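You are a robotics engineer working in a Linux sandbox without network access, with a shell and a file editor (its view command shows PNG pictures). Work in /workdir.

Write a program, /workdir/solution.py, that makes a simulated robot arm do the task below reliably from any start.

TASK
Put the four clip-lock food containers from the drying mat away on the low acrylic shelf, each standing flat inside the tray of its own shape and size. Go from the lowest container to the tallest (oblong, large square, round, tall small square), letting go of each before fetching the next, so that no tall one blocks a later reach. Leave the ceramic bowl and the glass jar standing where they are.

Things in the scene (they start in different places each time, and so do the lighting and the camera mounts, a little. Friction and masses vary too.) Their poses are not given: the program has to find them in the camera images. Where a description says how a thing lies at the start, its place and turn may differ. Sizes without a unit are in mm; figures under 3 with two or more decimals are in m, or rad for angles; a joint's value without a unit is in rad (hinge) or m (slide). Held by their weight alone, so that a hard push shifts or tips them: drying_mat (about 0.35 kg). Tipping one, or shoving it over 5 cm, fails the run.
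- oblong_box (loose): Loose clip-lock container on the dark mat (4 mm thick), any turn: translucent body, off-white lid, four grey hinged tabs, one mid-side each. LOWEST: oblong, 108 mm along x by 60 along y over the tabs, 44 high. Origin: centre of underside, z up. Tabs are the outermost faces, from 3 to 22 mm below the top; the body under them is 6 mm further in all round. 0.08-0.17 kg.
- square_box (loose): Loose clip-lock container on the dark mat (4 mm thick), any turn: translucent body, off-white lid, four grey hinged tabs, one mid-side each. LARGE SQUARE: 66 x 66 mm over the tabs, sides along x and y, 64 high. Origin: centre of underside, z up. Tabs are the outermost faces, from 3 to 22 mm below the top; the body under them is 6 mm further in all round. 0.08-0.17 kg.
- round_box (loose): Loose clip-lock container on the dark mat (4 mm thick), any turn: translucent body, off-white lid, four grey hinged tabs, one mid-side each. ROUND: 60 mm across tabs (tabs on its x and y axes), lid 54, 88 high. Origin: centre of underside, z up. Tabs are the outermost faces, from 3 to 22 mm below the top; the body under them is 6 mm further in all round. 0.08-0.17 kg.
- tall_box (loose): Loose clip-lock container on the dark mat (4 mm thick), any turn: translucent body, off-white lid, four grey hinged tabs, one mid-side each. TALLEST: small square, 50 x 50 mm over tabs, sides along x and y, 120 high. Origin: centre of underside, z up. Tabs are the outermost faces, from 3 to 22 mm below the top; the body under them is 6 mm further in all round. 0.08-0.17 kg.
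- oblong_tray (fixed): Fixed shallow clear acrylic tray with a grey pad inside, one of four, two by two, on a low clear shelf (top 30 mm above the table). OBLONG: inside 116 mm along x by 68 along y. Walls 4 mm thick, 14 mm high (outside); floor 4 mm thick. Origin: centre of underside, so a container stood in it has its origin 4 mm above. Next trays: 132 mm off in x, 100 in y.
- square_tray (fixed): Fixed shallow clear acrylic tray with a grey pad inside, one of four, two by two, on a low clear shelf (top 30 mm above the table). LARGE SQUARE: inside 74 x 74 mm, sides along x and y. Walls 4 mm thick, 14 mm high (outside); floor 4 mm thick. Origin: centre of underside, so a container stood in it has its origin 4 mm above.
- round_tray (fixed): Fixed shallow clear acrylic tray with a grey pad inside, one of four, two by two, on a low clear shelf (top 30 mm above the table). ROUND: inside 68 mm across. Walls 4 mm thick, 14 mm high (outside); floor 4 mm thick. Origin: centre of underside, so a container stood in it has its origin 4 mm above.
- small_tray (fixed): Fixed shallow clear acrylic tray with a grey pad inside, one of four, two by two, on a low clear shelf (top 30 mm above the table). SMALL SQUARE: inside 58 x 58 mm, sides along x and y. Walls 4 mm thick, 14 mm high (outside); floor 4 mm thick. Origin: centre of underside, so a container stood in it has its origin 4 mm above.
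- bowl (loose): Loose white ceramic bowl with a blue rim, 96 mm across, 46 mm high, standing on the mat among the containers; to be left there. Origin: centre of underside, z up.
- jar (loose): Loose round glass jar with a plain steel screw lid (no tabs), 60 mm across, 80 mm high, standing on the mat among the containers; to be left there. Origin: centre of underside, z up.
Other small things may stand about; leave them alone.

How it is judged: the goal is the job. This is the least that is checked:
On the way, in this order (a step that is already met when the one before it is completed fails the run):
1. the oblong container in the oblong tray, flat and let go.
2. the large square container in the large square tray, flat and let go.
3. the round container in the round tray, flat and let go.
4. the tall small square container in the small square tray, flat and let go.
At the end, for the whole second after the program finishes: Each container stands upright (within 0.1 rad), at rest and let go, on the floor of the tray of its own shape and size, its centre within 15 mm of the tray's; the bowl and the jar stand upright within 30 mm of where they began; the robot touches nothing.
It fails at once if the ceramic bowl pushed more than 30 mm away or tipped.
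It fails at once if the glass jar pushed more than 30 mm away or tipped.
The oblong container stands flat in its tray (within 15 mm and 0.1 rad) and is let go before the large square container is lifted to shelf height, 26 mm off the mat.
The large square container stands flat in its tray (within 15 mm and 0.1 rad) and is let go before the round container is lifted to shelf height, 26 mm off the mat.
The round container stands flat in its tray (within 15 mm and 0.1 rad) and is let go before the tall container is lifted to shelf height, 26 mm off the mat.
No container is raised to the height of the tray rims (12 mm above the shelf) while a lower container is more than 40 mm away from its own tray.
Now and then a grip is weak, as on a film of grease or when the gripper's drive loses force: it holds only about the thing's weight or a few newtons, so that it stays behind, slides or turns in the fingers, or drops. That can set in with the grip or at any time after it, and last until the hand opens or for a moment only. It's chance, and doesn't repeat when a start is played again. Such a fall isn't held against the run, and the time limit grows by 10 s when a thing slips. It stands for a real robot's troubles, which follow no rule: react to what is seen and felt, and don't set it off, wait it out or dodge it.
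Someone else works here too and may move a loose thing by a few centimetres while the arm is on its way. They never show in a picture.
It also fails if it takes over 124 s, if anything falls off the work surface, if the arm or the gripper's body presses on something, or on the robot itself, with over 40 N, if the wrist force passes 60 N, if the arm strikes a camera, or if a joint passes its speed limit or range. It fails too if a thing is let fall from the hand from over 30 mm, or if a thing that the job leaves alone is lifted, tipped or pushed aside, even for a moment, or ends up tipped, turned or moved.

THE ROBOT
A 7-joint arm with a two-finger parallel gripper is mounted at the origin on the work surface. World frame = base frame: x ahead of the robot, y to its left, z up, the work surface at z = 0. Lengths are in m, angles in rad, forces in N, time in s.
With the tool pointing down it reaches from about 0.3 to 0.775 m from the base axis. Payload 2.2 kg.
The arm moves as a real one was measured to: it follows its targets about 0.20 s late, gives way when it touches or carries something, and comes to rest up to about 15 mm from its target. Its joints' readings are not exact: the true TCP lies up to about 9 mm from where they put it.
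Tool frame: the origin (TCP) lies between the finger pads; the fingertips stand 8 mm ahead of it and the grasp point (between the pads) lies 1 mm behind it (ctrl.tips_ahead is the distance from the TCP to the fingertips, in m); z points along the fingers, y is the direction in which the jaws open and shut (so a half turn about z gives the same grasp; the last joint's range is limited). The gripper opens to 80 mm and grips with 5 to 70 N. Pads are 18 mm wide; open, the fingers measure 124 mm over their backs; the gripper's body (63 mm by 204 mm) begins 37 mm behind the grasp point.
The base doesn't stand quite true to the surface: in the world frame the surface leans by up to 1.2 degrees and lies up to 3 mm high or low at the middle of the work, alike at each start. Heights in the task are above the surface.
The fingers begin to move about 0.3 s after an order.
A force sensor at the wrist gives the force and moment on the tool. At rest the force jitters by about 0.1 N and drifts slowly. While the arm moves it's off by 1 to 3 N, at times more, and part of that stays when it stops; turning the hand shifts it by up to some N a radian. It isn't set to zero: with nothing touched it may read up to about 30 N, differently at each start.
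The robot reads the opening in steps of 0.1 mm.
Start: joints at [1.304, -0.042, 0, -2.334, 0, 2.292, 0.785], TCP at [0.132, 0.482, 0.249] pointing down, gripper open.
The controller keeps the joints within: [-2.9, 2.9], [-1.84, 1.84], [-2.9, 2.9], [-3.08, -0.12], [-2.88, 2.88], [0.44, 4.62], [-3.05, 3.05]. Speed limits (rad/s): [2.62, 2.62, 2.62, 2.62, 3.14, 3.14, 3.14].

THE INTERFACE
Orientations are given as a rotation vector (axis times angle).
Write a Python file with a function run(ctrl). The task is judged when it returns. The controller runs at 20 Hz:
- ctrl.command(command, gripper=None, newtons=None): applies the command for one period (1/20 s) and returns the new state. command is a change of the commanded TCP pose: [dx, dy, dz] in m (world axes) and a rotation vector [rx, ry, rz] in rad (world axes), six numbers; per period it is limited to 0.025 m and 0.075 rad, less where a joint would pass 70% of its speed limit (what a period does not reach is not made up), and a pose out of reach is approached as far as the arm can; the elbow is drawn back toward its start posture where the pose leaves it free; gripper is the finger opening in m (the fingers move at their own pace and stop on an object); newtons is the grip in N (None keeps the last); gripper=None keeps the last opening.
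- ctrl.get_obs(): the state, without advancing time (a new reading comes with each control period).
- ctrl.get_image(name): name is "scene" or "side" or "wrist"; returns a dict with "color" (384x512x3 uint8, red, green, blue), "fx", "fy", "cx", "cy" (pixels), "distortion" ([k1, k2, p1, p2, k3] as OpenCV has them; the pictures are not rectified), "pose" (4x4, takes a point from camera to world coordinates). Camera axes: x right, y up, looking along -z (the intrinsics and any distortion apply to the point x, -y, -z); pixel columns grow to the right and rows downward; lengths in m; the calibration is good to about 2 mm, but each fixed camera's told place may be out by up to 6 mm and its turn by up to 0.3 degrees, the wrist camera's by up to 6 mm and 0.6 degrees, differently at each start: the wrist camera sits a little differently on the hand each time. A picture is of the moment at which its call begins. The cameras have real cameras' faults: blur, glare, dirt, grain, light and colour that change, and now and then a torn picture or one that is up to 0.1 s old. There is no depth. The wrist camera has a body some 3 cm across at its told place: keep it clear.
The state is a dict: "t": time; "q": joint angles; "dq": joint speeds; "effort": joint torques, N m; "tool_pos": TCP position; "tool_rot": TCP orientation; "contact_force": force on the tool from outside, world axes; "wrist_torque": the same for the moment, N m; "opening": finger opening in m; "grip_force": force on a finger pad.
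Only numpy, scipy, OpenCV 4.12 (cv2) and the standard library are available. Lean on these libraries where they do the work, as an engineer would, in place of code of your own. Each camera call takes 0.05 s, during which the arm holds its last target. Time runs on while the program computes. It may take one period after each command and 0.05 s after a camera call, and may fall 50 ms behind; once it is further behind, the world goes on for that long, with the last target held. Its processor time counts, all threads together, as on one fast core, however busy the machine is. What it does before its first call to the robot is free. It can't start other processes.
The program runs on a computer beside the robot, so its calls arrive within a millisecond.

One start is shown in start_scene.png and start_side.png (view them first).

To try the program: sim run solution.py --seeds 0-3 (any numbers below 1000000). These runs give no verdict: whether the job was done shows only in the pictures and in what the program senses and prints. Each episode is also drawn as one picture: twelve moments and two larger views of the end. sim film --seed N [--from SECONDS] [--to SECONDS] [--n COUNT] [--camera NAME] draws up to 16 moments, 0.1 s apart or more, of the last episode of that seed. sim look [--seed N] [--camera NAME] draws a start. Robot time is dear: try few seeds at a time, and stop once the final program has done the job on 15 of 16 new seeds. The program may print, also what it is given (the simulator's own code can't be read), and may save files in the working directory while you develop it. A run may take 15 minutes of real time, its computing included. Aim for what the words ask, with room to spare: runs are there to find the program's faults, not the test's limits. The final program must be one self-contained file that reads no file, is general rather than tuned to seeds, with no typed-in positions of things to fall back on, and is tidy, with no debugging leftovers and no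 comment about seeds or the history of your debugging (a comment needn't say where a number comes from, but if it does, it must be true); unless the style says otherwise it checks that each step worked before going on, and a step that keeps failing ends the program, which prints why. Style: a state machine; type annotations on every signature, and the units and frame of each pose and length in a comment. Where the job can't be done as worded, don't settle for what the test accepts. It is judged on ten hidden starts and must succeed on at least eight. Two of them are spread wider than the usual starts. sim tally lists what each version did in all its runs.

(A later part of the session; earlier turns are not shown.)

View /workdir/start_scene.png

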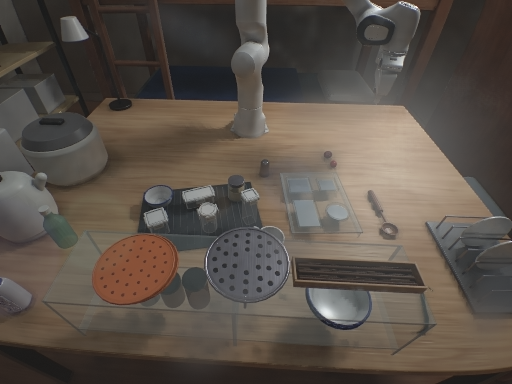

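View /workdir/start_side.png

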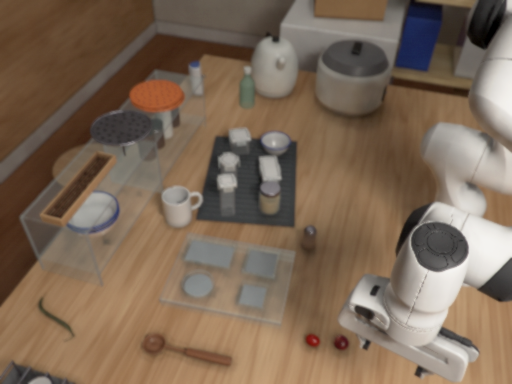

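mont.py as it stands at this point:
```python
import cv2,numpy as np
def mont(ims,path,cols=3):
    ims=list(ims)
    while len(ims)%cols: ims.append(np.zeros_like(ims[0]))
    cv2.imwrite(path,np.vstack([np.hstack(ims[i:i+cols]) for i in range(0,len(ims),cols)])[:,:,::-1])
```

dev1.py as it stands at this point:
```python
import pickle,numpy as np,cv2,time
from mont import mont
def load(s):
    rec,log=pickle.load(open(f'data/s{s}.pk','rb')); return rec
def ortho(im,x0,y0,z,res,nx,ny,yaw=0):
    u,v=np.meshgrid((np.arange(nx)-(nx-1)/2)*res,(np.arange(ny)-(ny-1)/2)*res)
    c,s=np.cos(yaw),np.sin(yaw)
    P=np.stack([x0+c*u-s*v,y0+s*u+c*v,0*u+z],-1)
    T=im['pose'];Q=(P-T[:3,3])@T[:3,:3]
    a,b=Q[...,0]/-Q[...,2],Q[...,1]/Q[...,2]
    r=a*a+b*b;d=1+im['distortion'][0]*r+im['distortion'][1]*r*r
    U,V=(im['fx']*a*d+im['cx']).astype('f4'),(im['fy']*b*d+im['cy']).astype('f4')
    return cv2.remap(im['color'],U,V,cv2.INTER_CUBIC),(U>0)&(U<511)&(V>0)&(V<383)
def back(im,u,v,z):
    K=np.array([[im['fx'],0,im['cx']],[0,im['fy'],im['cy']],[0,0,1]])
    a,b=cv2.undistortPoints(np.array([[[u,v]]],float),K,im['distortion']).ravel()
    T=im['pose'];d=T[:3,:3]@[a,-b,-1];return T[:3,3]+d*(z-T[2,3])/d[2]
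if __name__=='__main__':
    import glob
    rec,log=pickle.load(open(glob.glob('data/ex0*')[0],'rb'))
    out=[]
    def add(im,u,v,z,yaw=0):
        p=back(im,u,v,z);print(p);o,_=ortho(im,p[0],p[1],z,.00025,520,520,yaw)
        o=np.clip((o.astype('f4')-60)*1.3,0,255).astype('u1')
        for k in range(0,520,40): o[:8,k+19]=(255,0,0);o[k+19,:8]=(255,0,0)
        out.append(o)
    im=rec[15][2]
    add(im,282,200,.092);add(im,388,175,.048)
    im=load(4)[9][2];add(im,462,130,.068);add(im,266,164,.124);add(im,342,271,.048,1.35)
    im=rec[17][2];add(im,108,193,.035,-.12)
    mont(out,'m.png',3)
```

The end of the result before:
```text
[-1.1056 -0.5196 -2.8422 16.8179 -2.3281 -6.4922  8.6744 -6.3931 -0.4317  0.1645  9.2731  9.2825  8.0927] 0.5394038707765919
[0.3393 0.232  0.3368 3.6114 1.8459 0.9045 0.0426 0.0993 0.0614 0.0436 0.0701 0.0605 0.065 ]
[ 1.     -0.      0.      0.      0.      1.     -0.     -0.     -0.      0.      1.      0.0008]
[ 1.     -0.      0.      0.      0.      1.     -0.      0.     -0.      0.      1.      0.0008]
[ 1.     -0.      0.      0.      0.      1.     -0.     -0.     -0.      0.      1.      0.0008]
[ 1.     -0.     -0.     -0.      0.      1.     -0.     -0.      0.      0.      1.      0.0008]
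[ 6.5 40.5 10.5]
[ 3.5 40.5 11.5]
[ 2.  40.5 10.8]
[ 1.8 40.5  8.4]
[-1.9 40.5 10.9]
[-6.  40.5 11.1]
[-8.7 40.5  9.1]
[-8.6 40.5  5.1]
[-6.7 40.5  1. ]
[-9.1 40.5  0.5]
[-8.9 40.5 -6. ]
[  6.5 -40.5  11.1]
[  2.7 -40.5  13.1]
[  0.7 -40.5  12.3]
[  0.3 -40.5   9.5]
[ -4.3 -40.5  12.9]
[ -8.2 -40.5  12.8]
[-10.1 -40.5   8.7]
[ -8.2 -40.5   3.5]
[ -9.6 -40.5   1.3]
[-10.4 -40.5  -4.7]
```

```bash
cd /workdir; mkdir -p parts; cat > parts/a_head.py <<'E'
"""Put four clip-lock containers from the drying mat into their trays, lowest first.

The wrist camera surveys the table and finds the lids, the trays and whatever else stands about.
A state machine then takes each container through inspect, approach, grasp, lift, carry, set down,
release and verify. Where a tall neighbour is in the way of the gripper's body, the hand leans.

Conventions: lengths are in m, angles in rad, forces in N, times in s. A pose is a 4x4 matrix that
takes points from a thing's own frame to the frame named in its comment. "World" is the base frame.
"Tool" has its origin at the TCP, z along the fingers, y along the jaws and x towards the camera.
A container's frame has its origin at the centre of the lid's top, z up and x along its long side.
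"""
from __future__ import annotations

import itertools
from dataclasses import dataclass, field, replace
from enum import Enum, auto
from typing import Any, Callable, Iterator, Sequence

import cv2
import numpy as np
from scipy.spatial.transform import Rotation

Array = np.ndarray
cv2.setNumThreads(1)


# ------------------------------------------------------------------------------------ the things
@dataclass(frozen=True)
class Shape:
    """Outline of a thing; all lengths in m, in the thing's own frame."""
    name: str
    half: tuple[float, float]  # half size along x and y (containers: over the tabs)
    height: float
    is_round: bool = False
    tab: float = 0.0  # half length of a tab; 0 for things without tabs

    @property
    def turn(self) -> float:
        """Smallest turn about z (rad) after which the thing looks the same."""
        return np.pi / 2 if self.half[0] == self.half[1] else np.pi


CONTAINERS = (Shape("oblong", (0.054, 0.030), 0.044, tab=0.0145),
              Shape("large square", (0.033, 0.033), 0.064, tab=0.0145),
              Shape("round", (0.030, 0.030), 0.088, is_round=True, tab=0.0145),
              Shape("tall square", (0.025, 0.025), 0.120, tab=0.012))
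BOWL = Shape("bowl", (0.048, 0.048), 0.046, is_round=True)
JAR = Shape("jar", (0.030, 0.030), 0.080, is_round=True)

LID_INSET = 0.003  # m, from a tab's face in to the lid's edge
GROOVE_INSET = 0.009  # m, from a tab's face in to the dark line on the lid
BODY_INSET = 0.006  # m, from a tab's face in to the body
PAD_OUTSET = 0.003  # m, by which a tray's grey pad is larger than its container, all round
MAT_TOP = 0.004  # m above the surface
TRAY_FLOOR = 0.034  # m above the surface
TRAY_RIM = 0.010  # m above the tray's floor
TRAY_PITCH = np.array([0.132, 0.100])  # m between trays, along the shelf's x and y
WORK_AREA = (0.26, 0.80, -0.62, 0.50)  # m, world x from, x to, y from, y to: what the arm can reach


@dataclass
class Thing:
    """A thing that has been seen."""
    shape: Shape
    pose: Array  # of the centre of its top, in the world
    quality: float = 0.0  # share of its expected edges that were found


class Failure(Exception):
    """A step cannot be done; the message says why."""


# -------------------------------------------------------------------------------------- geometry
def make_pose(position: Sequence[float], yaw: float = 0.0) -> Array:
    """Upright pose at a position (m), turned by yaw (rad) about z; both in the parent frame."""
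    pose = np.eye(4)
    pose[:2, :2] = [[np.cos(yaw), -np.sin(yaw)], [np.sin(yaw), np.cos(yaw)]]
    pose[:3, 3] = position
    return pose


def apply(pose: Array, points: Array) -> Array:
    """Points (..., 3; m) taken from a pose's own frame to its parent frame."""
    return points @ pose[:3, :3].T + pose[:3, 3]


def yaw_of(pose: Array) -> float:
    """Turn (rad) of a pose's x axis about the parent's z."""
    return float(np.arctan2(pose[1, 0], pose[0, 0]))


def tilt_of(pose: Array) -> float:
    """Angle (rad) between a pose's z axis and the parent's."""
    return float(np.arccos(np.clip(pose[2, 2], -1.0, 1.0)))


def gap(a: Array, b: Array) -> float:
    """Horizontal distance (m) between the origins of two poses in one frame."""
    return float(np.linalg.norm(a[:2, 3] - b[:2, 3]))


def pose_error(goal: Array, pose: Array) -> Array:
    """Shift (m) and rotation vector (rad) from pose to goal, in their parent's axes."""
    turn = cv2.Rodrigues(goal[:3, :3] @ pose[:3, :3].T)[0].ravel()
    return np.r_[goal[:3, 3] - pose[:3, 3], turn]


def outline(half: Sequence[float], is_round: bool, step: float, trim: float = 0.0) -> tuple[Array, Array]:
    """Points (m, own frame, z = 0) and outward normals round a circle or a rectangle.

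    step (m) is their spacing; trim (m) is left out at each end of a rectangle's sides.
    """
    if is_round:
        angle = np.linspace(0, 2 * np.pi, int(2 * np.pi * half[0] / step), endpoint=False)
        normals = np.c_[np.cos(angle), np.sin(angle), 0 * angle]
        return half[0] * normals, normals
    points, normals = [], []
    for axis, sign in itertools.product((0, 1), (-1, 1)):
        reach = half[1 - axis] - trim
        side = np.zeros((int(2 * reach / step) + 2, 3))
        side[:, axis] = sign * half[axis]
        side[:, 1 - axis] = np.linspace(-reach, reach, len(side))
        points.append(side)
        normals.append(np.tile(sign * np.eye(3)[axis], (len(side), 1)))
    return np.vstack(points), np.vstack(normals)


def corners(box: Array) -> Array:
    """The eight corners (m) of a box given as rows of low and high bounds, in the same frame."""
    return np.array(list(itertools.product(*box.T)))


def solid(shape: Shape) -> Array:
    """Low and high bounds (m, own frame) of a thing."""
    return np.array([[-shape.half[0], -shape.half[1], -shape.height], [*shape.half, 0.0]])


def finger_boxes(opening: float) -> list[Array]:
    """Bounds (m, tool frame) of the tips and shanks of both fingers at an opening (m)."""
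    boxes = []
    for sign in (-1, 1):
        for width, thickness, z in ((0.009, 0.016, (-0.009, 0.008)), (0.011, 0.024, (-0.040, -0.009))):
            y = sorted((sign * opening / 2, sign * (opening / 2 + thickness)))
            boxes.append(np.array([[-width, y[0], z[0]], [width, y[1], z[1]]]))
    return boxes
E
cat > parts/b_vision.py <<'E'


# ---------------------------------------------------------------------------------------- vision
class View:
    """A rectified wrist picture, with what is needed to project world points into it."""

    def __init__(self, colour: Array, intrinsics: Array, tool: Array, mount: Array, opening: float) -> None:
        self.colour = colour
        self.intrinsics = intrinsics  # 3x3, pixels
        self.tool = tool  # pose of the tool in the world
        self.opening = opening  # m
        red, _, blue = cv2.split(cv2.GaussianBlur(colour.astype(np.float32), (0, 0), 0.6) + 12.0)
        # Wood has little blue in it: the lids stand out in "light", the trays' pads in "grey".
        self.channels = {"light": np.log(blue), "grey": np.log(blue / red), "red": np.log(red)}
        self.set_mount(mount)

    def set_mount(self, mount: Array) -> None:
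        """Take the camera's pose in the tool frame, and hide the fingers."""
        camera = self.tool @ mount
        self.centre = camera[:3, 3]  # m, world
        self.projection = self.intrinsics @ np.diag([1.0, -1.0, -1.0]) @ np.linalg.inv(camera)[:3]
        self.visible = np.zeros(self.colour.shape[:2], np.uint8)
        self.visible[3:-3, 3:-3] = 1
        for box in finger_boxes(self.opening):
            self.hide(self.tool, box + [[-0.001], [0.001]])

    def hide(self, pose: Array, box: Array) -> None:
        """Ignore the pixels that a box (m, own frame) at a world pose covers."""
        pixels = np.clip(self.project(apply(pose, corners(box))), -3000, 3000)
        cv2.fillConvexPoly(self.visible, cv2.convexHull(pixels.astype(np.int32)), 0)

    def project(self, points: Array) -> Array:
        """Pixel column and row of world points (..., 3; m)."""
        ray = points @ self.projection[:, :3].T + self.projection[:, 3]
        return (ray[..., :2] / np.maximum(ray[..., 2:], 1e-3)).astype(np.float32)

    def sample(self, channel: str, points: Array) -> tuple[Array, Array]:
        """A channel's values at world points (rows, columns, 3; m), and which are in sight."""
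        pixels = self.project(points)
        return (cv2.remap(self.channels[channel], pixels, None, cv2.INTER_LINEAR),
                cv2.remap(self.visible, pixels, None, cv2.INTER_NEAREST) > 0)

    def from_above(self, channel: str, grid: Grid, z: float) -> tuple[Array, Array]:
        """A channel laid onto a grid at world height z (m), and which cells are in sight."""
        plane = np.array([[grid.step, 0, grid.x], [0, grid.step, grid.y], [0, 0, z], [0, 0, 1]])
        warp = self.projection @ plane
        flags = cv2.WARP_INVERSE_MAP
        return (cv2.warpPerspective(self.channels[channel], warp, grid.size, flags=flags | cv2.INTER_LINEAR,
                                    borderMode=cv2.BORDER_REPLICATE),
                cv2.warpPerspective(self.visible, warp, grid.size, flags=flags | cv2.INTER_NEAREST))


@dataclass(frozen=True)
class Grid:
    """A raster on a level plane, columns along world x and rows along world y."""
    x: float  # m, world, of the first cell
    y: float  # m, world, of the first cell
    step: float  # m
    size: tuple[int, int]  # columns, rows

    @staticmethod
    def over(area: Sequence[float], step: float) -> Grid:
        """Grid over an area (m, world: x from, x to, y from, y to) with cells of step (m)."""
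        return Grid(area[0], area[2], step, (int((area[1] - area[0]) / step), int((area[3] - area[2]) / step)))

    def place(self, row: Any, column: Any) -> Array:
        """World x and y (m) of cells."""
        return np.stack([self.x + column * self.step, self.y + row * self.step], axis=-1)


def area_round(pose: Array, reach: float) -> tuple[float, float, float, float]:
    """The square (m, world: x from, x to, y from, y to) that reaches so far (m) round a world pose."""
    x, y = pose[:2, 3]
    return x - reach, x + reach, y - reach, y + reach


def mosaic(views: Sequence[View], channel: str, grid: Grid, z: float) -> Array:
    """The mean of the views on a grid at world height z (m): sharp only where something is that high."""
    total, weight = np.zeros((2, *grid.size[::-1]), np.float32)
    for view in views:
        values, seen = view.from_above(channel, grid, z)
        share = cv2.blur(seen.astype(np.float32), (9, 9)) ** 4 * seen + 1e-4
        total += share * values
        weight += share
    return total / weight


@dataclass(frozen=True)
class Edges:
    """Edges that a model should show in one channel of a picture."""
    points: Array  # m, model frame
    normals: Array  # across the edges, model frame
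    tangents: Array  # along the edges, model frame
    channel: str
    kind: str  # "line": a dark line; "fall": darker along the normal; "step": either way
    contrast: float  # least change of the channel that counts as the edge


def level_edges(points: Array, normals: Array, channel: str, kind: str, contrast: float) -> Edges:
    """Edges that lie in level planes of their model (points in m, model frame)."""
    return Edges(points, normals, np.cross([0.0, 0.0, 1.0], normals), channel, kind, contrast)


def find_edges(view: View, edges: Edges, pose: Array, reach: float) -> tuple[Array, Array, Array, int]:
    """Look up to reach (m) across each edge of a model at a world pose.

    Returns, for the edges found: their points (m, model frame) and the planes through the camera in
    which they lie (world normal, and distance from the origin in m); then the number in sight.
    """
    points, normals = apply(pose, edges.points), edges.normals @ pose[:3, :3].T
    pixel = np.linalg.norm(points.mean(axis=0) - view.centre) / view.intrinsics[0, 0]  # m
    step = 0.5 * max(pixel, 0.0006)
    side = 4 if edges.kind == "line" else 3
    count = max(int(reach / step), 3)
    offsets = np.arange(-count - side, count + side + 1) * step
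    values, seen = view.sample(edges.channel, points[:, None] + offsets[:, None] * normals[:, None])
    before, middle, after = values[:, :-2 * side], values[:, side:-side], values[:, 2 * side:]
    if edges.kind == "line":
        response = 0.5 * (before + after) - middle - 0.3 * np.abs(before - after)
    else:
        response = before - after if edges.kind == "fall" else np.abs(before - after)
    response = response * (seen[:, :-2 * side] & seen[:, 2 * side:])
    best = np.argmax(response * (1 - 0.4 * np.linspace(-1, 1, 2 * count + 1) ** 2), axis=1)
    rows, inner = np.arange(len(best)), np.clip(best, 1, 2 * count - 1)
    left, peak, right = (response[rows, inner + k] for k in (-1, 0, 1))
    shift = np.clip(0.5 * (right - left) / np.maximum(2 * peak - left - right, 1e-6), -1, 1)
    in_sight = seen[:, count] & seen[:, count + 2 * side]
    found = in_sight & (best == inner) & (peak > edges.contrast)
    hits = points + ((inner + shift - count) * step)[:, None] * normals
    planes = np.cross(hits - view.centre, edges.tangents @ pose[:3, :3].T)[found]
    planes /= np.linalg.norm(planes, axis=1, keepdims=True)
    return edges.points[found], planes, planes @ view.centre, int(in_sight.sum())


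@dataclass(frozen=True)
class Fit:
    """A model fitted to pictures."""
    pose: Array  # in the world
    quality: float  # share of the edge points in sight that lie on an edge
    sight: float  # edge points in sight in all views, as a multiple of those the model has


def fit_model(views: Sequence[View], model: Sequence[Edges], start: Array, slack: Sequence[float],
              reaches: Sequence[float] = (0.005, 0.003, 0.002)) -> Fit:
    """Move a model from a world pose until its edges lie on those in the views.

    slack is how far it may be expected to shift (m) and turn (rad), in its own axes; reaches (m) say
    how far the edges are sought in each round.
    """
    pose, axes = start.copy(), np.kron(np.eye(2), start[:3, :3])
    prior = axes @ np.diag((0.001 / np.asarray(slack)) ** 2) @ axes.T
    for reach in reaches:
        found = [find_edges(view, edges, pose, reach) for view in views for edges in model]
        points, planes, distances = (np.concatenate([item[k] for item in found]) for k in range(3))
        in_sight = sum(item[3] for item in found)
        if len(points) < 8:
            return Fit(start, 0.0, in_sight / sum(len(edges.points) for edges in model))
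        for scale in (reach / 2, reach / 4, reach / 4):
            placed = apply(pose, points)
            residual = np.sum(planes * placed, axis=1) - distances
            jacobian = np.c_[planes, np.cross(placed - pose[:3, 3], planes)]
            weighted = jacobian.T / (1 + (residual / scale) ** 2) ** 2
            change = np.linalg.solve(weighted @ jacobian + prior, prior @ pose_error(start, pose) - weighted @ residual)
            pose[:3, 3] += change[:3]
            pose[:3, :3] = cv2.Rodrigues(change[3:])[0] @ pose[:3, :3]
    return Fit(pose, float(np.sum(np.abs(residual) < 0.0009)) / in_sight,
               in_sight / sum(len(edges.points) for edges in model))


def top_edges(shape: Shape) -> list[Edges]:
    """The edges by which the top of a container, the bowl or the jar is known."""
    if shape is BOWL:
        return [level_edges(*outline((0.0465,), True, 0.004), "red", "line", 0.1)]
    if shape is JAR:
        return [level_edges(*outline((0.029,), True, 0.003), "light", "step", 0.06)]
    inset = GROOVE_INSET + (0.001 if shape.is_round else 0.0)
    groove = outline(np.subtract(shape.half, inset), shape.is_round, 0.002, 0.003)
    model = [level_edges(*groove, "light", "line", 0.025)]
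    if shape.is_round:  # only its tabs tell how it is turned
        points, normals = outline(shape.half, False, 0.004, shape.half[0] - shape.tab + 0.002)
        model.append(level_edges(points - [0, 0, 0.003], normals, "light", "fall", 0.1))
    return model


def draw(parts: Sequence[tuple[Sequence[float], bool, float]], yaw: float, reach: float, step: float) -> Array:
    """A template from rectangles and discs (half size in m, round or not, shade), drawn in order.

    It is turned by yaw (rad), has cells of step (m) and a margin of reach (m) round the parts.
    """
    shapes = [apply(make_pose((0, 0, 0), yaw), outline(half, is_round, 0.004)[0])[:, :2]
              for half, is_round, _ in parts]
    cells = np.ceil((np.abs(np.vstack(shapes)).max(axis=0) + reach) / step).astype(int)
    canvas = np.zeros(4 * (2 * cells[::-1] + 1), np.float32)
    for points, (_, _, shade) in zip(shapes, parts):
        pixels = 4 * (points / step + cells) + 1.5
        cv2.fillConvexPoly(canvas, cv2.convexHull(np.round(16 * pixels).astype(np.int32)), shade, shift=4)
    return cv2.resize(canvas, None, fx=0.25, fy=0.25, interpolation=cv2.INTER_AREA)


def match(image: Array, template: Array) -> Array:
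    """How well a template fits when centred on each cell of an image (-1 to 1; low on blank ground)."""
    rows, columns = template.shape
    padded = cv2.copyMakeBorder(image, rows // 2, rows // 2, columns // 2, columns // 2, cv2.BORDER_REPLICATE)
    grain = 0.04 * (np.indices(padded.shape, np.uint8).sum(axis=0) % 2).astype(np.float32)
    return cv2.matchTemplate(padded + grain, template, cv2.TM_CCOEFF_NORMED)


def top_scores(views: Sequence[View], shape: Shape, grid: Grid, z: float) -> tuple[Array, Array]:
    """For each cell, how much it looks like a thing's top at world height z (m), and at which yaw (rad)."""
    flat = np.zeros(grid.size[::-1], np.float32)
    if shape is BOWL:
        ring = draw([((0.048,) * 2, True, 1.0), ((0.044,) * 2, True, 0.0)], 0.0, 0.004, grid.step)
        return match(mosaic(views, "grey", grid, z), ring), flat
    if shape is JAR:
        return circle_scores(views, 0.029, grid, z), flat
    image, half = mosaic(views, "light", grid, z), np.array(shape.half)
    parts = [((half[0], shape.tab), False, 0.8), ((shape.tab, half[1]), False, 0.8),
             (half - LID_INSET, shape.is_round, 1.0), (half - GROOVE_INSET + 0.001, shape.is_round, 0.6),
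             (half - GROOVE_INSET - 0.001, shape.is_round, 1.0)]
    yaws = np.arange(0, shape.turn - 1e-6, np.pi / 18)
    scores = np.array([match(image, draw(parts, yaw, 0.004, grid.step)) for yaw in yaws])
    return scores.max(axis=0), yaws[scores.argmax(axis=0)]


def circle_scores(views: Sequence[View], radius: float, grid: Grid, z: float) -> Array:
    """For each cell, how complete a circle of a radius (m) round it is at world height z (m)."""
    directions = np.zeros((2, *grid.size[::-1]), np.float32)
    for channel in ("light", "red"):
        image = mosaic(views, channel, grid, z)
        dx, dy = cv2.Sobel(image, -1, 1, 0), cv2.Sobel(image, -1, 0, 1)
        directions += np.array([dx * dx - dy * dy, 2 * dx * dy]) / (dx * dx + dy * dy + 0.1)
    cells = int(radius / grid.step) + 2
    rows, columns = np.mgrid[-cells:cells + 1, -cells:cells + 1]
    ring = np.exp(-(np.hypot(rows, columns) - radius / grid.step) ** 2)
    angle = 2 * np.arctan2(rows, columns)
    return sum(cv2.filter2D(part, -1, wave(angle) * ring / (2 * ring.sum()))
               for part, wave in zip(directions, (np.cos, np.sin)))


def find_thing(views: Sequence[View], shape: Shape, area: Sequence[float], z: float,
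               others: Sequence[Thing] = ()) -> Thing | None:
    """Find a standing thing whose top is near world height z (m), clear of other things.

    area is where to look (m, world: x from, x to, y from, y to).
    """
    grid = Grid.over(area, 0.002)
    scores, yaws = top_scores(views, shape, grid, z)
    places = grid.place(*np.indices(scores.shape))
    for other in others:
        scores[np.linalg.norm(places - other.pose[:2, 3], axis=-1) < other.shape.half[1] + 0.015] = -1
    slack = (0.02, 0.02, 0.01 if shape.tab else 0.003, 0.002, 0.002, 0.3 if shape.tab else 0.001)
    best = None
    for _ in range(3):
        cell = np.unravel_index(scores.argmax(), scores.shape)
        if scores[cell] < 0.3:
            break
        fit = fit_model(views, top_edges(shape), make_pose((*places[cell], z), yaws[cell]), slack)
        if fit.sight > 0.55 and abs(fit.pose[2, 3] - z) < 0.016 and fit.quality > (best.quality if best else 0.45):
            best = Thing(shape, fit.pose, fit.quality)
            if fit.quality > 0.75:
                break
        scores[np.linalg.norm(places - places[cell], axis=-1) < 0.02] = -1
    return best


@dataclass
class Shelf:
    """The four trays, which stand in a rigid pattern."""
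    pose: Array  # of the pattern's centre at the height of the trays' floors, in the world
    slots: dict[Shape, Array]  # x and y (m, shelf frame) of each container's tray

    def tray(self, shape: Shape) -> Array:
        """World pose of the centre of a tray's floor."""
        return self.pose @ make_pose((*self.slots[shape], 0.0))

    def edges(self) -> list[Edges]:
        """The edges of the grey pads (m, shelf frame)."""
        model = []
        for shape, slot in self.slots.items():
            points, normals = outline(np.add(shape.half, PAD_OUTSET), shape.is_round, 0.004, 0.004)
            model.append(level_edges(points + [*slot, 0.0], normals, "grey", "fall", 0.05))
        return model


def find_shelf(views: Sequence[View]) -> Shelf | None:
    """Find the pattern of four grey pads, in whatever order they lie."""
    grid = Grid.over(WORK_AREA, 0.004)
    image = mosaic(views, "grey", grid, TRAY_FLOOR)
    slots = np.array([[-1, -1], [-1, 1], [1, -1], [1, 1]]) * TRAY_PITCH / 2
    best_score, shelf = -np.inf, None
    for yaw in np.arange(-np.pi / 2, np.pi / 2, np.pi / 30):
        shifts = np.round(slots @ make_pose((0, 0, 0), yaw)[:2, :2].T / grid.step).astype(int)
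        maps = []
        for shape in CONTAINERS:
            pad = draw([(np.add(shape.half, PAD_OUTSET), shape.is_round, 1.0)], yaw, 0.008, grid.step)
            scores = cv2.dilate(match(image, pad), np.ones((2, 2), np.uint8))
            maps.append([np.roll(scores, -shift, axis=(1, 0)) for shift in shifts])
        for order in itertools.permutations(range(4)):
            _, score, _, (column, row) = cv2.minMaxLoc(sum(maps[k][slot] for k, slot in enumerate(order)))
            if score > best_score:
                pose = make_pose((*grid.place(row - 0.5, column - 0.5), TRAY_FLOOR), yaw)
                best_score, shelf = score, Shelf(pose, dict(zip(CONTAINERS, slots[list(order)])))
    fits = []
    for order in itertools.permutations(shelf.slots[shape] for shape in CONTAINERS[1:]):
        trial = Shelf(shelf.pose, {**shelf.slots, **dict(zip(CONTAINERS[1:], order))})
        fit = fit_model(views, trial.edges(), shelf.pose, (0.02, 0.02, 0.01, 0.01, 0.01, 0.2), (0.007, 0.004, 0.003))
        fits.append((fit.quality, replace(trial, pose=fit.pose)))
    quality, shelf = max(fits, key=lambda item: item[0])
    return shelf if quality > 0.4 else None
E
cat > devlib.py <<'E'
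import pickle,numpy as np,cv2,time,sys,types
from mont import mont
np.set_printoptions(precision=4,suppress=True,linewidth=170)
import glob
src=''.join(open(f).read() for f in sorted(glob.glob('parts/*.py')))
S=types.ModuleType('S');sys.modules['S']=S;open('/tmp/all.py','w').write(src);exec(compile(src,'/tmp/all.py','exec'),S.__dict__)
from scipy.spatial.transform import Rotation as R
def TT(o):
    T=np.eye(4);T[:3,:3]=R.from_rotvec(o['tool_rot']).as_matrix();T[:3,3]=o['tool_pos'];return T
def mkview(r,mount=None):
    n,o,im=r;K=np.array([[im['fx'],0,im['cx']],[0,im['fy'],im['cy']],[0,0,1]])
    c=cv2.undistort(im['color'],K,im['distortion']);T=TT(o)
    v=S.View(c,K,T,np.linalg.inv(T)@im['pose'] if mount is None else mount,o['opening']);v.told=np.linalg.inv(T)@im['pose'];return v
def views(s):
    rec,log=pickle.load(open(f'data/s{s}.pk','rb'));return [mkview(r) for r in rec[3:15:2]]
def over(v,items,sc=1):
    im=cv2.resize(v.colour,None,fx=sc,fy=sc,interpolation=cv2.INTER_CUBIC)
    for model,pose in items:
        for e in model:
            for p in v.project(S.apply(pose,e.points)):
                if np.abs(p).max()<3000: cv2.circle(im,tuple(np.round((p+.5)*sc-.5).astype(int).tolist()),0 if sc==1 else 1,(255,0,0),-1)
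    return im
E
cat > dev3.py <<'E'
from devlib import *
out=[];res={}
for s in [1,2,4,6,9,10]:
    V=views(s);th=[];print('seed',s)
    for sh in (*S.CONTAINERS,S.BOWL,S.JAR):
        t=time.process_time();a=S.find_thing(V,sh,S.WORK_AREA,sh.height+.004,th)
        print(sh.name,round(time.process_time()-t,2),a and (a.pose[:3,3]-[0,0,sh.height+.004],round(S.yaw_of(a.pose),2),round(a.quality,2)))
        if a: th.append(a)
    t=time.process_time();sf=S.find_shelf(V);print(time.process_time()-t,sf and (sf.pose[:3,3],sf.pose[2,:3],S.fit_model(V,sf.edges(),sf.pose,[.01]*6).quality))
    it=[(S.top_edges(a.shape),a.pose) for a in th]+([(sf.edges(),sf.pose)] if sf else [])
    out+=[over(V[1],it),over(V[3],it)];res[s]=([(a.shape.name,a.pose) for a in th],sf.pose,[sf.slots[c] for c in S.CONTAINERS])
mont(out,'m.png',4);pickle.dump(res,open('data/res.pk','wb'))
E
python3 dev3.py
```

View /workdir/m.png

```text
seed 1
oblong 0.16 None
large square 0.09 (array([ 0.578 , -0.267 ,  0.0019]), 0.98, 0.65)
round 0.1 (array([ 0.4729, -0.1697, -0.0018]), 1.47, 0.45)
tall square 0.07 (array([ 0.4661, -0.0347, -0.0062]), -0.03, 0.89)
bowl 0.04 None
jar 0.09 (array([ 0.539 ,  0.0193, -0.0054]), -0.0, 0.55)
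0.23903629300000007 (array([0.4567, 0.2682, 0.0362]), array([-0.0055,  0.0232,  0.9997]), 0.6978021978021978)
seed 2
oblong 0.13 None
large square 0.09 (array([ 0.3706, -0.3988,  0.0009]), 1.29, 0.68)
round 0.09 (array([ 0.4703, -0.3744, -0.0009]), 0.7, 0.57)
tall square 0.09 (array([ 0.5425, -0.2899, -0.0054]), 0.37, 0.5)
bowl 0.04 None
jar 0.08 (array([ 0.3829, -0.2937, -0.0016]), 0.0, 0.5)
0.22715058700000013 None
Traceback (most recent call last):
  File "/workdir/dev3.py", line 11, in <module>
    out+=[over(V[1],it),over(V[3],it)];res[s]=([(a.shape.name,a.pose) for a in th],sf.pose,[sf.slots[c] for c in S.CONTAINERS])
                                                                                   ^^^^^^^
AttributeError: 'NoneType' object has no attribute 'pose'
```

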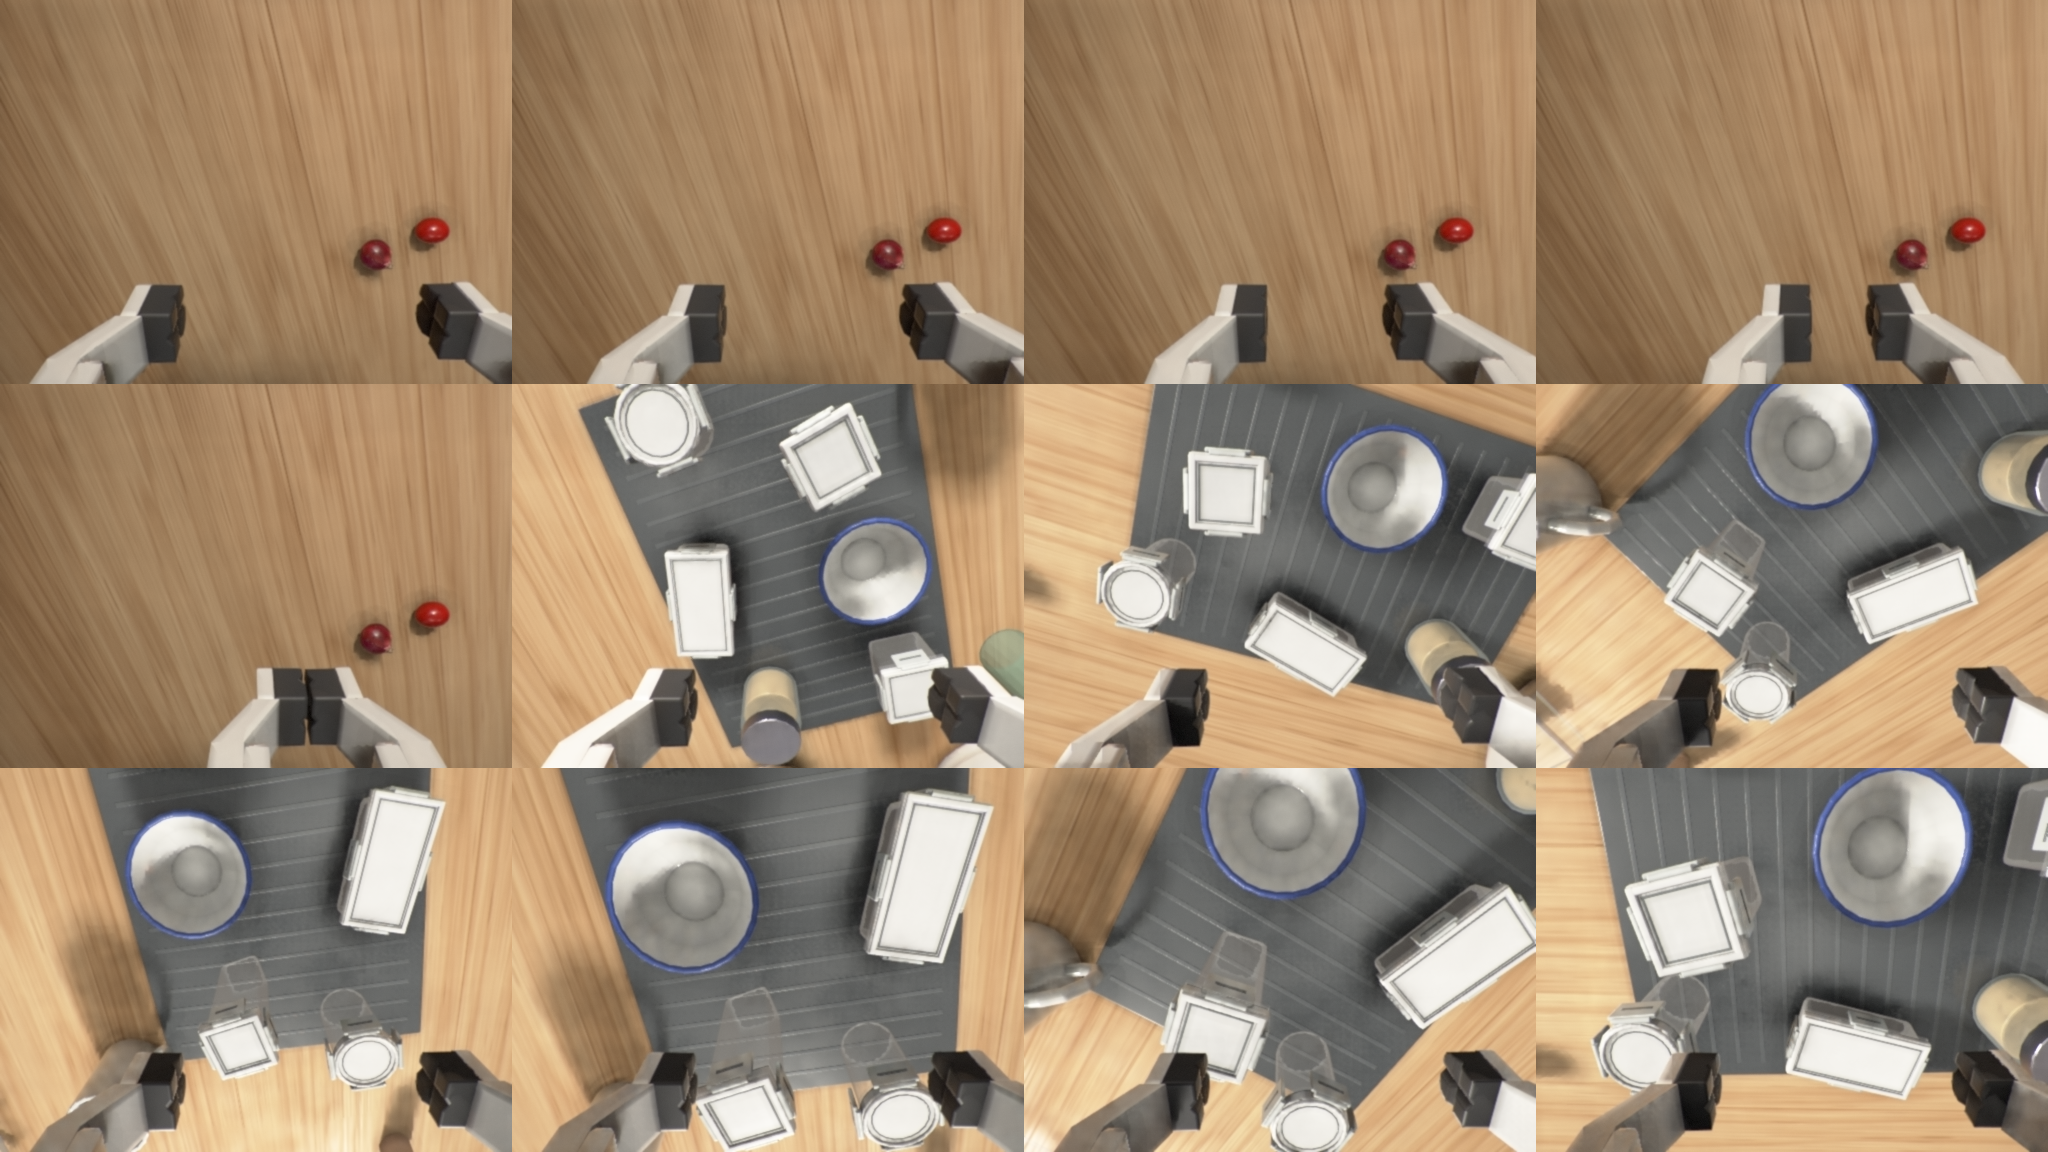

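```bash
cd /workdir; cat > dev4.py <<'E'
from devlib import *
acc={c.name:[] for c in S.CONTAINERS}
for s in [1,2,4,6,9,10]:
    V=views(s);print('seed',s)
    for sh in S.CONTAINERS:
        g=S.Grid.over(S.WORK_AREA,.002);z=sh.height+.004
        sc,yw=S.top_scores(V,sh,g,z);c=np.unravel_index(sc.argmax(),sc.shape)
        p0=S.make_pose((*g.place(*c),z),yw[c]);line=f'{sh.name:13s}{sc[c]:.2f} {p0[:2,3]}'
        for v in V:
            f=S.fit_model([v],S.top_edges(sh),p0,(.02,.02,1e-4,1e-4,1e-4,.3),(.006,.004,.003,.002))
            if f.sight>.9:
                line+=f' | {((f.pose[:2,3]-p0[:2,3])*1000).round(1)} q{f.quality:.2f}'
                if f.quality>.5:
                    u,w=np.meshgrid(np.arange(-240,241)*.00025,np.arange(-160,161)*.00025)
                    a,_=v.sample('light',S.apply(f.pose,np.stack([u,w,0*u],-1)));acc[sh.name].append(np.exp(a-a[160,240]))
        print(line)
out=[]
for k,a in acc.items():
    m=np.median(a,0);m=(m+m[::-1]+m[:,::-1]+m[::-1,::-1])/4
    for pr in (m[150:170,240:].mean(0),m[160:,230:250].mean(1)):
        print(k,len(a),[(i/4,round(float(pr[i]),2)) for i in range(40,len(pr)-1) if pr[i]<pr[i-1] and pr[i]<pr[i+1]][:3])
    o=np.dstack([np.clip(m*230,0,255).astype('u1')]*3);o[::40,::40]=(255,0,0);out.append(o)
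mont(out,'m.png',2)
E
python3 dev4.py
```

View /workdir/m.png

```text
seed 1
oblong       0.90 [ 0.676 -0.214] | [5.3 2.2] q1.00 | [-1.6 -4.1] q0.95 | [ 1.1 -1.4] q1.00
large square 0.95 [ 0.578 -0.266] | [2.6 1.7] q0.99 | [ 0.9 -1.2] q1.00 | [-2.5 -3.4] q0.98 | [-0.7 -1.3] q1.00
round        0.95 [ 0.474 -0.17 ] | [1.5 3.1] q0.71 | [0.1 0.1] q0.71 | [-2.2 -2.2] q0.65 | [-1.3  0.6] q0.76
tall square  0.91 [ 0.468 -0.034] | [-0.6 -0.7] q1.00 | [-1.  -4.3] q0.98
seed 2
oblong       0.90 [ 0.524 -0.154] | [0.5 3.1] q1.00 | [-0.1 -1.6] q0.98 | [-0.8 -4.9] q0.69 | [-0.5 -0.6] q0.99
large square 0.92 [ 0.372 -0.398] | [-2.5 -1.5] q0.99
round        0.93 [ 0.472 -0.372] | [-0.1 -1.7] q0.57 | [-2.2 -2.7] q0.71
tall square  0.95 [ 0.542 -0.288] | [0.3 1.5] q1.00 | [-0.  -1.9] q1.00 | [-1.3 -3.6] q1.00 | [-0.8 -0.4] q1.00
seed 4
oblong       0.84 [ 0.374 -0.334] | [0.4 1.2] q0.93 | [-2.3 -1.9] q0.83
large square 0.90 [ 0.54  -0.462] | [ 2.6 -1.4] q0.74 | [-0.4 -3.7] q0.53 | [ 1.6 -2.4] q1.00
round        0.91 [ 0.498 -0.238] | [0.8 0.7] q0.17 | [2.4 0.3] q0.27 | [0.4 1.8] q0.15 | [-4.4 -1. ] q0.23
tall square  0.93 [ 0.502 -0.236] | [0.3 1.6] q0.90 | [-1.8 -0.9] q1.00 | [-3.4 -5.8] q0.83 | [-1.4 -1.8] q0.93
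seed 6
oblong       0.90 [ 0.612 -0.342] | [ 2.  -1.1] q0.95 | [-2.6 -1.9] q0.99 | [-0.9 -1.5] q0.99
large square 0.92 [ 0.538 -0.052] | [0.8 1.4] q1.00 | [ 0.4 -0.2] q1.00 | [-0.2 -2.6] q1.00 | [-2.2 -3.1] q1.00
round        0.94 [ 0.6  -0.12] | [2.4 1.7] q0.80 | [1.6 0.2] q0.79 | [ 0.8 -1.9] q0.82 | [-2.5 -4.3] q0.71 | [-1.6 -2. ] q0.69
tall square  0.93 [ 0.536 -0.294] | [1.7 0.4] q1.00 | [ 1.1 -0.5] q1.00 | [-2.2 -0.4] q1.00 | [-1.7 -0.3] q1.00
seed 9
oblong       0.92 [ 0.52  -0.162] | [0.6 3. ] q1.00 | [-0.2 -0.1] q1.00 | [-2.7 -2.6] q0.99 | [-1.6  0.3] q0.99
large square 0.93 [ 0.638 -0.1  ] | [1.1 2.9] q1.00 | [1.1 1. ] q1.00 | [-0.  -1.9] q1.00 | [-2.1 -2.3] q1.00
round        0.89 [ 0.49  -0.028] | [-2.2  1.9] q0.82 | [-1.7 -0.5] q0.76 | [-1.2 -3.3] q0.50
tall square  0.92 [ 0.57  -0.038] | [0.  0.4] q1.00 | [ 0.6 -0.8] q1.00 | [ 0.3 -3.9] q1.00 | [-0.8 -4.5] q1.00
seed 10
oblong       0.84 [ 0.456 -0.052] | [-0.6  3.5] q0.51 | [-0.  -1.7] q0.88 | [-2.8 -6.1] q0.46
large square 0.92 [ 0.436 -0.268] | [ 0.2 -1.1] q0.80 | [ 0.8 -1. ] q0.96
round        0.91 [ 0.572 -0.346] | [ 3.8 -3.2] q0.24 | [-1.1  1.1] q0.30 | [-4.  -3.6] q0.31
tall square  0.93 [ 0.57 -0.34] | [ 0.2 -1.1] q0.95 | [-2.  -4.1] q0.80 | [-0.2 -0.7] q1.00
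oblong 18 [(10.25, 1.0), (12.5, 1.0), (14.75, 1.0)]
oblong 18 [(20.75, 0.81), (33.75, 0.39), (35.25, 0.39)]
large square 18 [(10.0, 1.0), (12.25, 1.0), (23.75, 0.81)]
large square 18 [(11.25, 1.0), (24.0, 0.83), (38.25, 0.43)]
round 13 [(10.5, 1.0), (19.5, 0.83), (26.25, 0.87)]
round 13 [(13.5, 1.0), (19.5, 0.84), (26.25, 0.88)]
tall square 21 [(15.75, 0.8), (32.25, 0.48), (33.5, 0.48)]
tall square 21 [(16.0, 0.81), (27.25, 0.49), (28.25, 0.49)]
```

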